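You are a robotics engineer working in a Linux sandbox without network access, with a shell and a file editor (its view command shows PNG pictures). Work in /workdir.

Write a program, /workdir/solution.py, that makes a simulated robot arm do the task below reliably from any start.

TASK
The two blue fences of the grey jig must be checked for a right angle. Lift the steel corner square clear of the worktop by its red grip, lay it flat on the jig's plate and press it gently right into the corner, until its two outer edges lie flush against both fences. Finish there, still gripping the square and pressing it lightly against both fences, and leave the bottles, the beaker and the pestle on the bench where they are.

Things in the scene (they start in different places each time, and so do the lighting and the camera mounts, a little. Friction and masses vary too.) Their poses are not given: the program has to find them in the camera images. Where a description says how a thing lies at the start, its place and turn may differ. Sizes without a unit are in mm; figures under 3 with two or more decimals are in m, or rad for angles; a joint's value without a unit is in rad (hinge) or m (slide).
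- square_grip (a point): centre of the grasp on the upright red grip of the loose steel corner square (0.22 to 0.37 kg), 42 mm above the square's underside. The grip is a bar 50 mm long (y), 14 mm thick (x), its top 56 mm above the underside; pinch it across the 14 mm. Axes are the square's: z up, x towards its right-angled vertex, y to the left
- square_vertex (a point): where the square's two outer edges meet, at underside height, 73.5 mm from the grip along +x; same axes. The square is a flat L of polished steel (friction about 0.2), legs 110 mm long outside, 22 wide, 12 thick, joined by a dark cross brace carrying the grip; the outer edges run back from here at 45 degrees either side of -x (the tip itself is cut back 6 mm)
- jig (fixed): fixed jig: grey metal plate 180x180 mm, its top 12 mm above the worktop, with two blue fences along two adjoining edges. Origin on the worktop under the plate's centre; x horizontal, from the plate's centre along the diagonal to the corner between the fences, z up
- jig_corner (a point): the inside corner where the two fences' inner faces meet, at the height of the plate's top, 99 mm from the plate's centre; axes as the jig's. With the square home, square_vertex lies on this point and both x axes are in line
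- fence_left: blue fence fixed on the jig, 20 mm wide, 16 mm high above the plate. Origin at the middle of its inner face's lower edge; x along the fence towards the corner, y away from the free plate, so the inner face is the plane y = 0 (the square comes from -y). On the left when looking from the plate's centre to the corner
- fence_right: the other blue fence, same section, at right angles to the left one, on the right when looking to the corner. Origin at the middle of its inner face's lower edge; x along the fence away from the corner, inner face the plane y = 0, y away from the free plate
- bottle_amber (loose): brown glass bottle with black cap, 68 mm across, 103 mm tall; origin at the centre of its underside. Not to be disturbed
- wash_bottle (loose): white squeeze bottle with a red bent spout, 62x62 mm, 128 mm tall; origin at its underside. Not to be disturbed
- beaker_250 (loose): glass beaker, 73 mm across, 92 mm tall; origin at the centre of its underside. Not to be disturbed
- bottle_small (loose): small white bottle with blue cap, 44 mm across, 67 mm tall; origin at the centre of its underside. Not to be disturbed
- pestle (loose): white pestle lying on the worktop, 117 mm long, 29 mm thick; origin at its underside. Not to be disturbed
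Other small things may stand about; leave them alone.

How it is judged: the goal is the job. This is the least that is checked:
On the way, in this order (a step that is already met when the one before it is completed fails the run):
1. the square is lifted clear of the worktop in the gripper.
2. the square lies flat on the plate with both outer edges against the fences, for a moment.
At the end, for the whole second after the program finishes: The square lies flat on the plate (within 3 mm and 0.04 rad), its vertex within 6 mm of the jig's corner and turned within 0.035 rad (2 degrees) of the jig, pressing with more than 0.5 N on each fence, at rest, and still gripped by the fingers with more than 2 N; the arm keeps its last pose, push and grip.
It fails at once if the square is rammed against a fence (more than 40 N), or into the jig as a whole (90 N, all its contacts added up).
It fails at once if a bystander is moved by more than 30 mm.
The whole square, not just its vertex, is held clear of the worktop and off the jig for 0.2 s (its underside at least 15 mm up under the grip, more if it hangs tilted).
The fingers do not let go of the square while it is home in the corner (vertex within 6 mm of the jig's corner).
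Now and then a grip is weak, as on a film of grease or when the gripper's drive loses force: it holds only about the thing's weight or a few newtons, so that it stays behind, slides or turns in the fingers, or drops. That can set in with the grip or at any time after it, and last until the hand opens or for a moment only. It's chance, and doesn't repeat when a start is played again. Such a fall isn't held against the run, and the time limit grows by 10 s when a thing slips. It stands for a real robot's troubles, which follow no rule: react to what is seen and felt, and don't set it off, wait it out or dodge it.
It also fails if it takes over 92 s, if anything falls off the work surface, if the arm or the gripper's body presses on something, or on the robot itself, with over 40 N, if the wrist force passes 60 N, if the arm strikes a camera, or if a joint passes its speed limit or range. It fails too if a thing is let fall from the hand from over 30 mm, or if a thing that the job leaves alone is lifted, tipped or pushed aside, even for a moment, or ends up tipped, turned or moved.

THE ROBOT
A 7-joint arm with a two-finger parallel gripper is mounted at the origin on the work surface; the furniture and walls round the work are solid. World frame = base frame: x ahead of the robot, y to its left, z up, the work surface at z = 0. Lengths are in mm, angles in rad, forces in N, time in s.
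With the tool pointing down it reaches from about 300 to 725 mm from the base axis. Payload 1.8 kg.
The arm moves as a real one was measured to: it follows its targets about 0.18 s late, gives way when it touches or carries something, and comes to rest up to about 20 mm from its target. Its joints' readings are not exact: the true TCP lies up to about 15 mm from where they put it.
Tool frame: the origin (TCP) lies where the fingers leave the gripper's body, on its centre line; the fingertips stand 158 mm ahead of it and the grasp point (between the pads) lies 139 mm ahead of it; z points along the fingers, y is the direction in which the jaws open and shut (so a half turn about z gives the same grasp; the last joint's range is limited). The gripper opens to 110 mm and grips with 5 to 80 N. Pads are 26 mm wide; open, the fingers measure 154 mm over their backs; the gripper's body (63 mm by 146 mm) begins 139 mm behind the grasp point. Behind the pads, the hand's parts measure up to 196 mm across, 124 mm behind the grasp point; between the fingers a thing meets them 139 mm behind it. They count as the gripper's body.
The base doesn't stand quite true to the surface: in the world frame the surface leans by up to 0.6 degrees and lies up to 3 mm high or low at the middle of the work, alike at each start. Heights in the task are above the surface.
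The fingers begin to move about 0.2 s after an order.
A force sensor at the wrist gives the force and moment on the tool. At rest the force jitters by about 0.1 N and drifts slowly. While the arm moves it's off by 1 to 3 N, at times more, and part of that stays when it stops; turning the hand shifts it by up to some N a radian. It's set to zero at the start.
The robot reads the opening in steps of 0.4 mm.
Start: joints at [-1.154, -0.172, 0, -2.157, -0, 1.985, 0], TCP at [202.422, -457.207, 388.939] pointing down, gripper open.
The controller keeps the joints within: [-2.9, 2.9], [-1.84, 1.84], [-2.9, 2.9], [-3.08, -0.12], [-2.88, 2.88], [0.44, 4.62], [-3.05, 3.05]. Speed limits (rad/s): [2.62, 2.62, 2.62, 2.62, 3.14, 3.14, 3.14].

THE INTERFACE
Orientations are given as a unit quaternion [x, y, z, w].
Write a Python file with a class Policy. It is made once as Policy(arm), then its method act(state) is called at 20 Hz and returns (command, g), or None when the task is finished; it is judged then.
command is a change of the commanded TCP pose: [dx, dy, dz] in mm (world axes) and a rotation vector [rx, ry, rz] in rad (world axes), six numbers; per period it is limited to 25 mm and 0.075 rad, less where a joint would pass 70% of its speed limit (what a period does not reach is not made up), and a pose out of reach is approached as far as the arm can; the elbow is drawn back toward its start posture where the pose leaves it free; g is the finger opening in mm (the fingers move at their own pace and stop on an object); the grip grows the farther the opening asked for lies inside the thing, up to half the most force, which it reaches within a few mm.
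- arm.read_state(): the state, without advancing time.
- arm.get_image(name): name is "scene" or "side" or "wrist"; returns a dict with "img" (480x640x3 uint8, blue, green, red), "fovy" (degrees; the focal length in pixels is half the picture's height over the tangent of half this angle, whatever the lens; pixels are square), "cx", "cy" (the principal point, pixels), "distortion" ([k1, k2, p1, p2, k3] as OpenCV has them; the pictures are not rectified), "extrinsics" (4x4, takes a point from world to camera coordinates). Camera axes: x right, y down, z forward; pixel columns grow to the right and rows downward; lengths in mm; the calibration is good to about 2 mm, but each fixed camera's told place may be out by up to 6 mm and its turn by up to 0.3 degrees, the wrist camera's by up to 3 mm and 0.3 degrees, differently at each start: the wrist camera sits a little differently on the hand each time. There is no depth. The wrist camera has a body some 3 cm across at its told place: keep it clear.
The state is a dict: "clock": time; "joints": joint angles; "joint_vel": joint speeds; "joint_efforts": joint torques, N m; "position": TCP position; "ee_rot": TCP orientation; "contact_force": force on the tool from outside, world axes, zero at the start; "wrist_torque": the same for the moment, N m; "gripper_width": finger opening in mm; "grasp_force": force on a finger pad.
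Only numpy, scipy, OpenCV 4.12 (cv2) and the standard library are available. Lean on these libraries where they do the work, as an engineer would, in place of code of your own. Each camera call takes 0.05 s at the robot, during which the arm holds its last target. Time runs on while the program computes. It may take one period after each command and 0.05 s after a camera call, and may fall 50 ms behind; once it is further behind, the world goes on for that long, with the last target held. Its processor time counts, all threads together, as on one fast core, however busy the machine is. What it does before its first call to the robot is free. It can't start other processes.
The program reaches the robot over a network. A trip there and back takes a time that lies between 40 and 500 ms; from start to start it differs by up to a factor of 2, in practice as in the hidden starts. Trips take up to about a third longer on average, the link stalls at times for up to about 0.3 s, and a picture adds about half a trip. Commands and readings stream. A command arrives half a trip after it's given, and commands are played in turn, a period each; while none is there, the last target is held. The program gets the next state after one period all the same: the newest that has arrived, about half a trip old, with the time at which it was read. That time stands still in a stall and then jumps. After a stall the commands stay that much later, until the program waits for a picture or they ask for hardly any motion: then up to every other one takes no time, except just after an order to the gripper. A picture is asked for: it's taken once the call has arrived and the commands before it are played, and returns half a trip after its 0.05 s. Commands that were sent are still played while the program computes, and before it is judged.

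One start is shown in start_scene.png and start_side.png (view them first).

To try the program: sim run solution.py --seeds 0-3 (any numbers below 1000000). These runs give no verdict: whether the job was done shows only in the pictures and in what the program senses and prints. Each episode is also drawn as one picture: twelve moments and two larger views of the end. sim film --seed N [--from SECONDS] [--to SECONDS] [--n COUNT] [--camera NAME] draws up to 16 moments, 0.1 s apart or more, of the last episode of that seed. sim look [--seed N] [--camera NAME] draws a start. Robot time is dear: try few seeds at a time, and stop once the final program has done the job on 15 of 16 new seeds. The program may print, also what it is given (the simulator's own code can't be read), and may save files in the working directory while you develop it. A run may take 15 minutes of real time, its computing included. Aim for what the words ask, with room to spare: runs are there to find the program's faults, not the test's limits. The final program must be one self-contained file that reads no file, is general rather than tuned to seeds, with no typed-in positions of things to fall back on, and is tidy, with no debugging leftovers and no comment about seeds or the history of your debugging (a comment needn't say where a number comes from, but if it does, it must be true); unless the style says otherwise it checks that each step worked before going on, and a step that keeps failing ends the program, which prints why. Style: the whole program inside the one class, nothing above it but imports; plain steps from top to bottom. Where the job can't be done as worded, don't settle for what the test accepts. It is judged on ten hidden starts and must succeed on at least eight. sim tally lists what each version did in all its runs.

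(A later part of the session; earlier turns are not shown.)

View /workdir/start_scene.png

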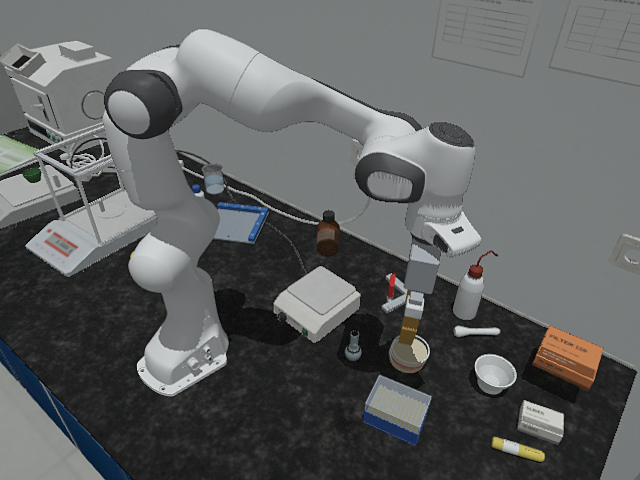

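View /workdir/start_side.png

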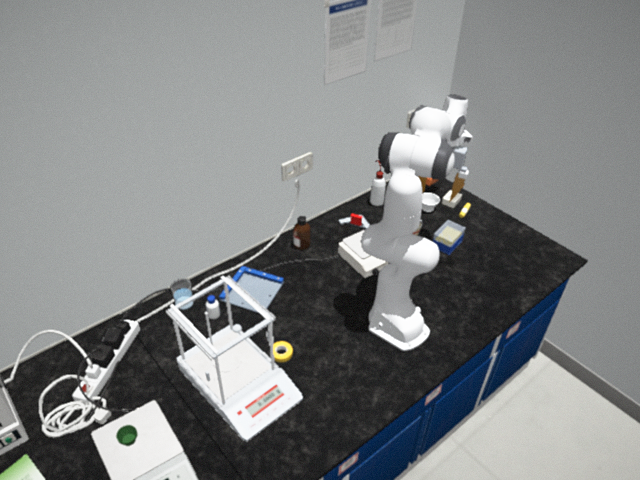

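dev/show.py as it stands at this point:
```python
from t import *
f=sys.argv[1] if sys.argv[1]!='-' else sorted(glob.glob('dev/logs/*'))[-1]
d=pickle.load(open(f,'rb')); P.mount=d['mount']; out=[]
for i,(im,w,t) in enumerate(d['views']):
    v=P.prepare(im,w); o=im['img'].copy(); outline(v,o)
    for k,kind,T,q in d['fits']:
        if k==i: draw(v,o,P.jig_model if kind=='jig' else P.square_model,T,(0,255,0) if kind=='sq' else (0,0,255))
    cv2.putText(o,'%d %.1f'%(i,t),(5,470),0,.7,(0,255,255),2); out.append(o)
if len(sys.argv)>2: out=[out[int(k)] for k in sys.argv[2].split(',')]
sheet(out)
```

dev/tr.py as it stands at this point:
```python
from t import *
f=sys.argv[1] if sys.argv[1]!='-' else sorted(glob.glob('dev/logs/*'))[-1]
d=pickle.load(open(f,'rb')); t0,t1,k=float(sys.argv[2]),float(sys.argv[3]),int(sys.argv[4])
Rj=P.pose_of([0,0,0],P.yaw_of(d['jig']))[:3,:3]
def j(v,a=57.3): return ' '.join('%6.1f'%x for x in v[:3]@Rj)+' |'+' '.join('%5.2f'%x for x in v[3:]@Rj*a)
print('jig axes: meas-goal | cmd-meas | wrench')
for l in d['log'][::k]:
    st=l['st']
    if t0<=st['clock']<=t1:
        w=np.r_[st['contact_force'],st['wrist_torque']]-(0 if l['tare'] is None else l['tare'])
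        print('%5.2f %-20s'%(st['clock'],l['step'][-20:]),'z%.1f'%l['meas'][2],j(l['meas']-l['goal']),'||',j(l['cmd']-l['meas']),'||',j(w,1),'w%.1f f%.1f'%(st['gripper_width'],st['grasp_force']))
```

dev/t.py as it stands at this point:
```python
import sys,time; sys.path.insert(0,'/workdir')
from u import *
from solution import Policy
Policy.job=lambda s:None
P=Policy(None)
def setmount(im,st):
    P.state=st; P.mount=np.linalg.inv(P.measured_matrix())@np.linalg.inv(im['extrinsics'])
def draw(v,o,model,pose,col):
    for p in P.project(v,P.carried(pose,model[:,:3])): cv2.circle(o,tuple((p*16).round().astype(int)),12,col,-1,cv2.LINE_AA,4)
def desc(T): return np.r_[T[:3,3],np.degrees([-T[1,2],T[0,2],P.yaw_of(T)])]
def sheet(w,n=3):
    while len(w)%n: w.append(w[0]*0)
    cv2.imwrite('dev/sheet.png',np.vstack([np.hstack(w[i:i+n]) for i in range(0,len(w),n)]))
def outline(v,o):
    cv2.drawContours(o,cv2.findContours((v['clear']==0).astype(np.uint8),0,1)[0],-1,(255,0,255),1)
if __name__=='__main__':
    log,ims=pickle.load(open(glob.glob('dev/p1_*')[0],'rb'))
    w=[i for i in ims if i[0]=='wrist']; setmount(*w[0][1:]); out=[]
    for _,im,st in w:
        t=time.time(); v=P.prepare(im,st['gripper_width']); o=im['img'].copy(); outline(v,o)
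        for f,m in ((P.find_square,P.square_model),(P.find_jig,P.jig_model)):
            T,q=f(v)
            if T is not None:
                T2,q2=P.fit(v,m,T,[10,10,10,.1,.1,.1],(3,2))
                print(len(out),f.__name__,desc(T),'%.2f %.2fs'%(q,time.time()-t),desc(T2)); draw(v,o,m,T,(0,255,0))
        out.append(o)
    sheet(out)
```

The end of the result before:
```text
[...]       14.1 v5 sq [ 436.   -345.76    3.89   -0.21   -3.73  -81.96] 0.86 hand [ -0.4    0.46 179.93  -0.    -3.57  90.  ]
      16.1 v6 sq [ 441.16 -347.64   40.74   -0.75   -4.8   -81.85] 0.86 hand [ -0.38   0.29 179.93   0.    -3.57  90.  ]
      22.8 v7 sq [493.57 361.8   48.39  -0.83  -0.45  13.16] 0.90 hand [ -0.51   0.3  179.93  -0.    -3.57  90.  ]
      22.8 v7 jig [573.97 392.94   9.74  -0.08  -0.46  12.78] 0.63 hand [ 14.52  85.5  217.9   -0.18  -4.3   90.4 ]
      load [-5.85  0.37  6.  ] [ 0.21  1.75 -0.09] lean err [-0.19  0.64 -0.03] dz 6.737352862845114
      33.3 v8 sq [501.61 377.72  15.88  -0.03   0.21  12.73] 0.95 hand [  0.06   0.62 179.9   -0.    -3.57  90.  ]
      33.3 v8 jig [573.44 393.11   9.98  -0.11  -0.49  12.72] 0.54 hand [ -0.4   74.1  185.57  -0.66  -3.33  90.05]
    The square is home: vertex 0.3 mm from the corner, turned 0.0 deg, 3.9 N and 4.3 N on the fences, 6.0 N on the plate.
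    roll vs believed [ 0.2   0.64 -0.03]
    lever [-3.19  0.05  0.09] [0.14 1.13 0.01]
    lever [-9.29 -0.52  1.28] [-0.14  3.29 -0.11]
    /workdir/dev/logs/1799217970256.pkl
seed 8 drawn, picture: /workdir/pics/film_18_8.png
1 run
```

```bash
cd /workdir; python3 dev/show.py dev/logs/1799217885358.pkl 5,7,8,9,11,12; cp dev/sheet.png dev/s5.png; python3 dev/tr.py dev/logs/1799217970256.pkl 24.5 33.5 5;python3 dev/tr.py dev/logs/1799217885358.pkl 38.5 41 2; python3 - <<'E'
import sys; sys.path.insert(0,'dev')
from t import *
d=pickle.load(open('dev/logs/1799217970256.pkl','rb'))
a=[cv2.resize(d['views'][k][0]['img'][130:370,290:480],None,fx=3,fy=3,interpolation=cv2.INTER_CUBIC) for k in (4,7,8)]
for o in a:
    for y in range(0,720,30): cv2.line(o,(150,y),(160,y),(0,255,0))
cv2.imwrite('dev/s6.png',np.hstack(a))
E
```

View /workdir/dev/s5.png

View /workdir/dev/s6.png

```text
jig axes: meas-goal | cmd-meas | wrench
24.57 job/lay_down/settle  z213.3    1.0   -1.8    6.7 |-0.71 -0.76  0.87 ||   -0.4    2.9    1.3 | 0.71 -0.77 -1.36 ||    6.6    5.3   -2.3 | 0.19  0.10  0.03 w12.1 f40.0
24.82 job/lay_down/settle  z213.0    0.5   -1.1    6.4 |-0.47 -0.56  0.47 ||   -0.2    2.8   -1.4 | 0.72 -0.67 -1.25 ||    6.5    5.0   -2.0 | 0.19  0.10  0.04 w12.1 f40.0
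25.08 job/lay_down/wait    z210.8   -0.0   -0.3    4.2 |-0.18 -0.27  0.04 ||    0.2    2.2   -0.2 | 0.50 -0.89 -0.87 ||    7.1    5.3   -2.4 | 0.17  0.08  0.05 w12.1 f40.0
25.33 job/lay_down/wait    z207.8   -0.2    0.0    1.2 |-0.06 -0.07 -0.21 ||    0.4    1.9    2.8 | 0.38 -1.08 -0.62 ||    6.9    5.2   -2.4 | 0.18  0.09  0.05 w12.1 f40.0
25.58 own/mean_wrench/wait z207.4   -0.2    0.1    0.8 |-0.07 -0.06 -0.32 ||    0.4    1.8    3.2 | 0.39 -1.09 -0.51 ||    6.6    5.1   -2.3 | 0.18  0.06  0.03 w12.1 f40.0
25.82 job/lay_down         z207.3   -0.2    0.2    0.7 |-0.08 -0.07 -0.40 ||    0.5    1.7    0.6 | 0.43 -1.06 -0.29 ||   -0.0   -0.1   -0.0 | 0.00 -0.01  0.01 w12.1 f40.0
26.06 job/lay_down         z207.1   -0.2    0.3    0.5 |-0.08 -0.09 -0.48 ||    0.5    1.5   -2.3 | 0.47 -1.00 -0.01 ||   -0.0   -0.1    0.3 | 0.01 -0.00  0.00 w12.1 f40.0
26.34 job/lay_down         z204.0   -0.1    0.4   -2.6 |-0.08 -0.09 -0.52 ||    0.5    1.2   -2.5 | 0.50 -0.96  0.25 ||    0.5    0.2   -0.1 |-0.00  0.02  0.01 w12.1 f40.0
26.58 job/lay_down         z202.0    0.0    0.4   -4.6 |-0.07 -0.07 -0.55 ||    0.4    1.0   -3.7 | 0.53 -0.95  0.53 ||    0.2    0.2   -0.1 | 0.01  0.00  0.00 w12.1 f40.0
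26.83 job/lay_down         z199.1   -0.1    0.4   -7.5 |-0.06 -0.06 -0.58 ||    0.5    0.8   -4.0 | 0.55 -0.94  0.81 ||    0.2    0.4   -0.1 | 0.01  0.00 -0.00 w12.1 f40.0
27.09 job/lay_down         z196.9    0.2    0.5   -9.7 |-0.01 -0.09 -0.56 ||    0.3    0.6   -4.6 | 0.51 -0.87  1.06 ||   -0.3   -0.4    1.6 | 0.01  0.07 -0.02 w12.1 f40.0
27.34 job/lay_down         z196.2    0.4    0.2  -10.4 | 0.09 -0.17 -0.35 ||   -0.1    0.7   -5.9 | 0.40 -0.73  1.04 ||   -0.0   -0.1    2.6 |-0.01  0.11  0.02 w12.1 f40.0
27.59 job/lay_down         z195.6    0.7   -0.1  -11.0 | 0.16 -0.22 -0.10 ||   -0.7    0.9   -6.6 | 0.26 -0.59  0.88 ||   -0.3   -0.5    3.6 |-0.00  0.13  0.01 w12.1 f40.0
27.82 job/lay_down         z195.2    0.9   -0.2  -11.4 | 0.19 -0.24  0.07 ||   -1.2    1.2   -7.1 | 0.15 -0.46  0.71 ||   -0.0   -0.4    4.2 |-0.03  0.12  0.01 w12.1 f40.0
28.09 job/press_home       z195.0    0.9   -0.3  -11.6 | 0.17 -0.25  0.13 ||    1.7    1.0   -7.2 | 0.09 -0.35  0.60 ||   -0.2   -0.6    4.8 |-0.01  0.09  0.00 w12.1 f40.0
28.34 job/press_home       z194.9    0.9   -0.3  -11.7 | 0.15 -0.24  0.11 ||    4.7    0.7   -7.2 | 0.04 -0.24  0.56 ||   -0.1   -0.4    5.1 | 0.09  0.05  0.01 w12.1 f40.0
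28.58 job/press_home       z194.8    1.0   -0.6  -11.8 | 0.21 -0.20  0.11 ||    7.6    0.9   -7.2 |-0.10 -0.18  0.52 ||   -0.4    0.1    5.4 | 0.22  0.07  0.02 w12.1 f40.0
28.83 job/press_home       z194.7    1.2   -0.8  -11.8 | 0.27 -0.16  0.09 ||   10.3    1.3   -7.2 |-0.28 -0.14  0.49 ||   -1.1    0.4    6.0 | 0.26  0.25  0.04 w12.1 f40.0
29.09 job/press_home       z194.7    2.9   -1.1  -11.9 | 0.31 -0.23  0.09 ||   11.1    1.8   -7.0 |-0.44  0.01  0.45 ||   -1.1    0.3    5.7 | 0.19  0.30  0.02 w12.1 f40.0
29.34 job/press_home       z194.5    6.4   -1.3  -12.0 | 0.35 -0.39  0.04 ||   10.2    2.0   -6.7 |-0.63  0.32  0.48 ||   -0.7    0.2    5.9 | 0.19  0.32  0.04 w12.1 f40.0
29.57 job/press_home       z194.4    9.4   -1.0  -12.2 | 0.37 -0.56  0.00 ||    9.8    1.7   -6.4 |-0.82  0.70  0.50 ||   -1.0   -0.1    6.0 | 0.18  0.35  0.02 w12.1 f40.0
29.84 job/press_home       z194.3   12.5   -0.7  -12.3 | 0.01 -0.66  0.00 ||    9.2    1.2   -6.0 |-0.84  1.10  0.51 ||   -2.5   -0.6    7.1 | 0.06  0.77  0.01 w12.1 f40.0
30.07 job/press_home       z194.5   13.2   -0.3  -12.1 |-0.10 -0.43  0.01 ||   10.3    0.7   -5.8 |-0.70  1.10  0.50 ||   -2.8   -0.4    7.0 | 0.04  0.77  0.01 w12.1 f40.0
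30.32 job/press_home       z194.8   14.4   -0.1  -11.8 |-0.17 -0.01 -0.00 ||   10.7    0.3   -5.6 |-0.58  0.76  0.50 ||   -3.5   -0.2    7.2 | 0.02  0.90 -0.01 w12.1 f40.0
30.58 job/press_home       z195.1   15.5    0.0  -11.5 |-0.21  0.35 -0.01 ||   11.1    0.1   -5.4 |-0.45  0.30  0.49 ||   -3.5   -0.2    7.0 |-0.01  1.03 -0.03 w12.1 f40.0
30.83 job/press_home       z195.3   16.1    0.1  -11.3 |-0.21  0.56 -0.02 ||   11.8   -0.1   -5.1 |-0.34 -0.13  0.48 ||   -4.1   -0.2    6.9 |-0.06  1.18 -0.03 w12.1 f40.0
31.09 job/press_home       z195.4   16.4    0.1  -11.2 |-0.19  0.65 -0.03 ||   12.5   -0.1   -4.7 |-0.27 -0.50  0.46 ||   -4.8   -0.3    6.9 |-0.06  1.38 -0.06 w12.1 f40.0
31.33 job/press_home       z195.4   16.5   -0.0  -11.2 |-0.17  0.66 -0.03 ||   13.2   -0.2   -4.3 |-0.22 -0.81  0.43 ||   -5.2   -0.3    6.8 |-0.05  1.49 -0.03 w12.1 f40.0
31.58 job/press_home       z195.4   16.5   -0.1  -11.2 |-0.15  0.67 -0.04 ||   13.8   -0.3   -3.9 |-0.16 -1.11  0.40 ||   -5.3   -0.1    6.5 |-0.01  1.57 -0.04 w12.1 f40.0
31.83 job/press_home       z195.4   16.6   -0.1  -11.2 |-0.15  0.66 -0.04 ||   14.3   -0.3   -3.6 |-0.10 -1.41  0.38 ||   -5.5    0.0    6.4 | 0.04  1.61 -0.03 w12.1 f40.0
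32.08 job/press_home       z195.4   16.6   -0.1  -11.2 |-0.15  0.66 -0.04 ||   14.8   -0.3   -3.3 |-0.03 -1.71  0.34 ||   -5.6    0.1    6.3 | 0.09  1.68 -0.04 w12.1 f40.0
32.33 job/press_home       z195.4   16.6   -0.1  -11.2 |-0.15  0.66 -0.05 ||   15.2   -0.2   -3.1 | 0.04 -2.01  0.31 ||   -5.7    0.2    6.1 | 0.13  1.70 -0.05 w12.1 f40.0
32.59 job/press_home/wait  z195.4   16.6   -0.1  -11.2 |-0.16  0.66 -0.04 ||   15.3   -0.2   -3.1 | 0.07 -2.06  0.30 ||   -5.7    0.4    6.1 | 0.17  1.75 -0.11 w12.1 f40.0
32.83 job/press_home/wait  z195.4   16.6   -0.0  -11.1 |-0.18  0.65 -0.03 ||   15.3   -0.2   -3.1 | 0.08 -2.05  0.29 ||   -5.8    0.3    6.0 | 0.18  1.76 -0.09 w12.1 f40.0
33.09 ome/mean_wrench/wait z195.4   16.6    0.0  -11.1 |-0.19  0.64 -0.03 ||   15.3   -0.2   -3.1 | 0.09 -2.05  0.29 ||   -5.8    0.4    6.0 | 0.20  1.76 -0.08 w12.1 f40.0
33.33 settle/wait          z195.4    5.0   -0.0   -6.0 | 0.00  0.00  0.00 ||   15.3   -0.3   -3.1 | 0.10 -2.05  0.28 ||   -5.8    0.4    6.0 | 0.21  1.76 -0.12 w12.1 f40.0
jig axes: meas-goal | cmd-meas | wrench
38.55 each_for_grip/settle z191.9   -0.4    0.2    4.5 | 0.42 -0.10  0.12 ||   -0.3    1.7   -4.5 |-0.76 -1.33 -0.67 ||    2.6   -1.0   -0.0 | 0.01  0.14  0.02 w38.2 f0.0
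38.66 each_for_grip/settle z191.7   -0.4    0.2    4.3 | 0.33 -0.13  0.09 ||   -0.2    1.8   -5.1 |-0.73 -1.28 -0.66 ||    2.6   -1.0   -0.2 | 0.00  0.11  0.04 w38.2 f0.0
38.76 each_for_grip/settle z191.2   -0.5    0.0    3.8 | 0.24 -0.13  0.06 ||   -0.1    1.9   -5.4 |-0.68 -1.25 -0.64 ||    2.7   -1.1   -0.4 |-0.00  0.13  0.04 w38.2 f0.0
38.86 each_for_grip/settle z190.5   -0.5   -0.0    3.0 | 0.15 -0.13  0.03 ||    0.0    1.9   -5.2 |-0.63 -1.23 -0.62 ||    2.6   -1.0    0.0 | 0.01  0.11  0.02 w38.2 f0.0
38.96 each_for_grip/settle z189.6   -0.6   -0.1    2.1 | 0.08 -0.11  0.01 ||    0.2    2.0   -4.7 |-0.57 -1.23 -0.61 ||    2.6   -0.8   -0.2 | 0.01  0.12  0.04 w38.2 f0.0
39.03 s/close_fingers/wait z188.9   -0.6   -0.2    1.4 | 0.03 -0.09 -0.00 ||    0.2    2.1   -4.0 |-0.52 -1.25 -0.60 ||    2.8   -0.8   -0.2 | 0.02  0.09  0.04 w38.2 f0.0
39.17 s/close_fingers/wait z187.7   -0.7   -0.2    0.3 |-0.04 -0.05 -0.01 ||    0.3    2.2   -2.9 |-0.46 -1.29 -0.58 ||    2.5   -1.1    0.1 | 0.01  0.11  0.04 w38.2 f0.0
39.27 s/close_fingers/wait z187.0   -0.7   -0.3   -0.4 |-0.07 -0.02 -0.02 ||    0.3    2.2   -2.2 |-0.43 -1.32 -0.58 ||    2.2   -1.1   -0.1 | 0.00  0.11  0.03 w38.2 f0.0
39.37 s/close_fingers/wait z186.6   -0.7   -0.3   -0.9 |-0.08 -0.00 -0.02 ||    0.3    2.2   -1.7 |-0.41 -1.34 -0.58 ||    2.5   -0.7    0.0 | 0.01  0.09  0.03 w38.2 f0.0
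39.42 s/close_fingers/wait z186.4   -0.8   -0.3   -1.0 |-0.09  0.01 -0.02 ||    0.4    2.2   -1.6 |-0.40 -1.34 -0.58 ||    2.7   -0.7    0.0 | 0.01  0.09  0.04 w28.7 f0.0
39.54 s/close_fingers/wait z186.5   -0.5   -0.0   -1.0 |-0.07 -0.11 -0.01 ||    0.1    2.0   -1.6 |-0.42 -1.23 -0.58 ||    2.4   -1.3    0.4 |-0.11  0.02  0.02 w12.1 f40.0
39.66 s/close_fingers/wait z186.5   -0.5   -0.0   -1.0 |-0.08 -0.11 -0.02 ||    0.1    1.9   -1.6 |-0.42 -1.23 -0.58 ||    2.5   -1.0   -0.5 |-0.01 -0.01  0.02 w13.2 f16.6
39.75 job/let_go/wait      z186.5   -0.5   -0.0   -1.0 |-0.08 -0.11 -0.02 ||    0.1    1.9   -1.6 |-0.42 -1.23 -0.58 ||    2.4   -1.1   -0.2 |-0.02  0.04  0.03 w13.6 f8.9
39.83 job/let_go/wait      z186.5   -0.5   -0.0   -1.0 |-0.08 -0.11 -0.02 ||    0.1    1.9   -1.6 |-0.42 -1.23 -0.58 ||    2.4   -1.0   -0.2 |-0.02  0.03  0.02 w13.6 f8.7
39.96 job/let_go/wait      z186.5   -0.5   -0.0   -1.0 |-0.08 -0.11 -0.02 ||    0.1    1.9   -1.6 |-0.42 -1.23 -0.58 ||    2.4   -1.0   -0.2 |-0.03  0.02  0.02 w13.6 f8.7
40.07 job/let_go/wait      z186.5   -0.5   -0.0   -1.0 |-0.08 -0.11 -0.02 ||    0.1    1.9   -1.6 |-0.42 -1.23 -0.58 ||    2.4   -1.1   -0.2 |-0.04  0.02  0.02 w13.6 f8.7
40.15 job/let_go/wait      z186.5   -0.5   -0.0   -1.0 |-0.08 -0.11 -0.02 ||    0.1    1.9   -1.6 |-0.42 -1.23 -0.58 ||    2.5   -1.1   -0.2 |-0.04  0.02  0.03 w13.6 f8.7
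40.26 job/let_go/wait      z186.5   -0.5   -0.0   -1.0 |-0.08 -0.11 -0.02 ||    0.1    1.9   -1.6 |-0.42 -1.23 -0.58 ||    2.5   -1.1   -0.2 |-0.02  0.02  0.03 w13.6 f8.7
40.36 job/let_go/wait      z186.5   -0.5   -0.0   -1.0 |-0.08 -0.11 -0.02 ||    0.1    1.9   -1.6 |-0.42 -1.23 -0.58 ||    2.5   -1.1   -0.2 |-0.04  0.03  0.02 w13.6 f8.7
40.42 job/let_go/wait      z186.5   -0.5   -0.0   -1.0 |-0.08 -0.11 -0.02 ||    0.1    1.9   -1.6 |-0.42 -1.23 -0.58 ||    2.5   -1.2   -0.2 |-0.04  0.01  0.02 w13.6 f8.7
40.55 job/let_go/wait      z186.5   -0.5   -0.0   -1.0 |-0.08 -0.11 -0.02 ||    0.1    1.9   -1.6 |-0.42 -1.23 -0.58 ||    2.6   -1.0   -0.2 |-0.03  0.12  0.04 w16.6 f0.0
40.65 job/let_go/wait      z186.4   -0.6    0.1   -1.0 |-0.08 -0.11  0.00 ||    0.2    1.8   -1.6 |-0.41 -1.23 -0.60 ||    2.6   -0.8   -0.0 | 0.01  0.12  0.06 w42.0 f0.0
40.75 job/let_go/wait      z186.4   -0.6    0.2   -1.0 |-0.08 -0.11  0.01 ||    0.2    1.7   -1.6 |-0.41 -1.23 -0.61 ||    2.6   -0.9    0.1 | 0.00  0.10  0.05 w47.2 f0.0
40.86 nd_square_again/move z186.4   -0.3   -1.7    1.6 | 0.41  1.23  0.62 ||    0.3    1.7   -0.9 |-0.41 -1.23 -0.62 ||    2.5   -0.9   -0.0 | 0.03  0.12  0.03 w48.0 f0.0
40.97 nd_square_again/move z186.4   -0.3   -1.7   -1.0 | 0.40  1.21  0.62 ||    0.3    1.7    4.1 |-0.38 -1.17 -0.62 ||    2.5   -0.9   -0.0 | 0.02  0.10  0.02 w48.0 f0.0
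```

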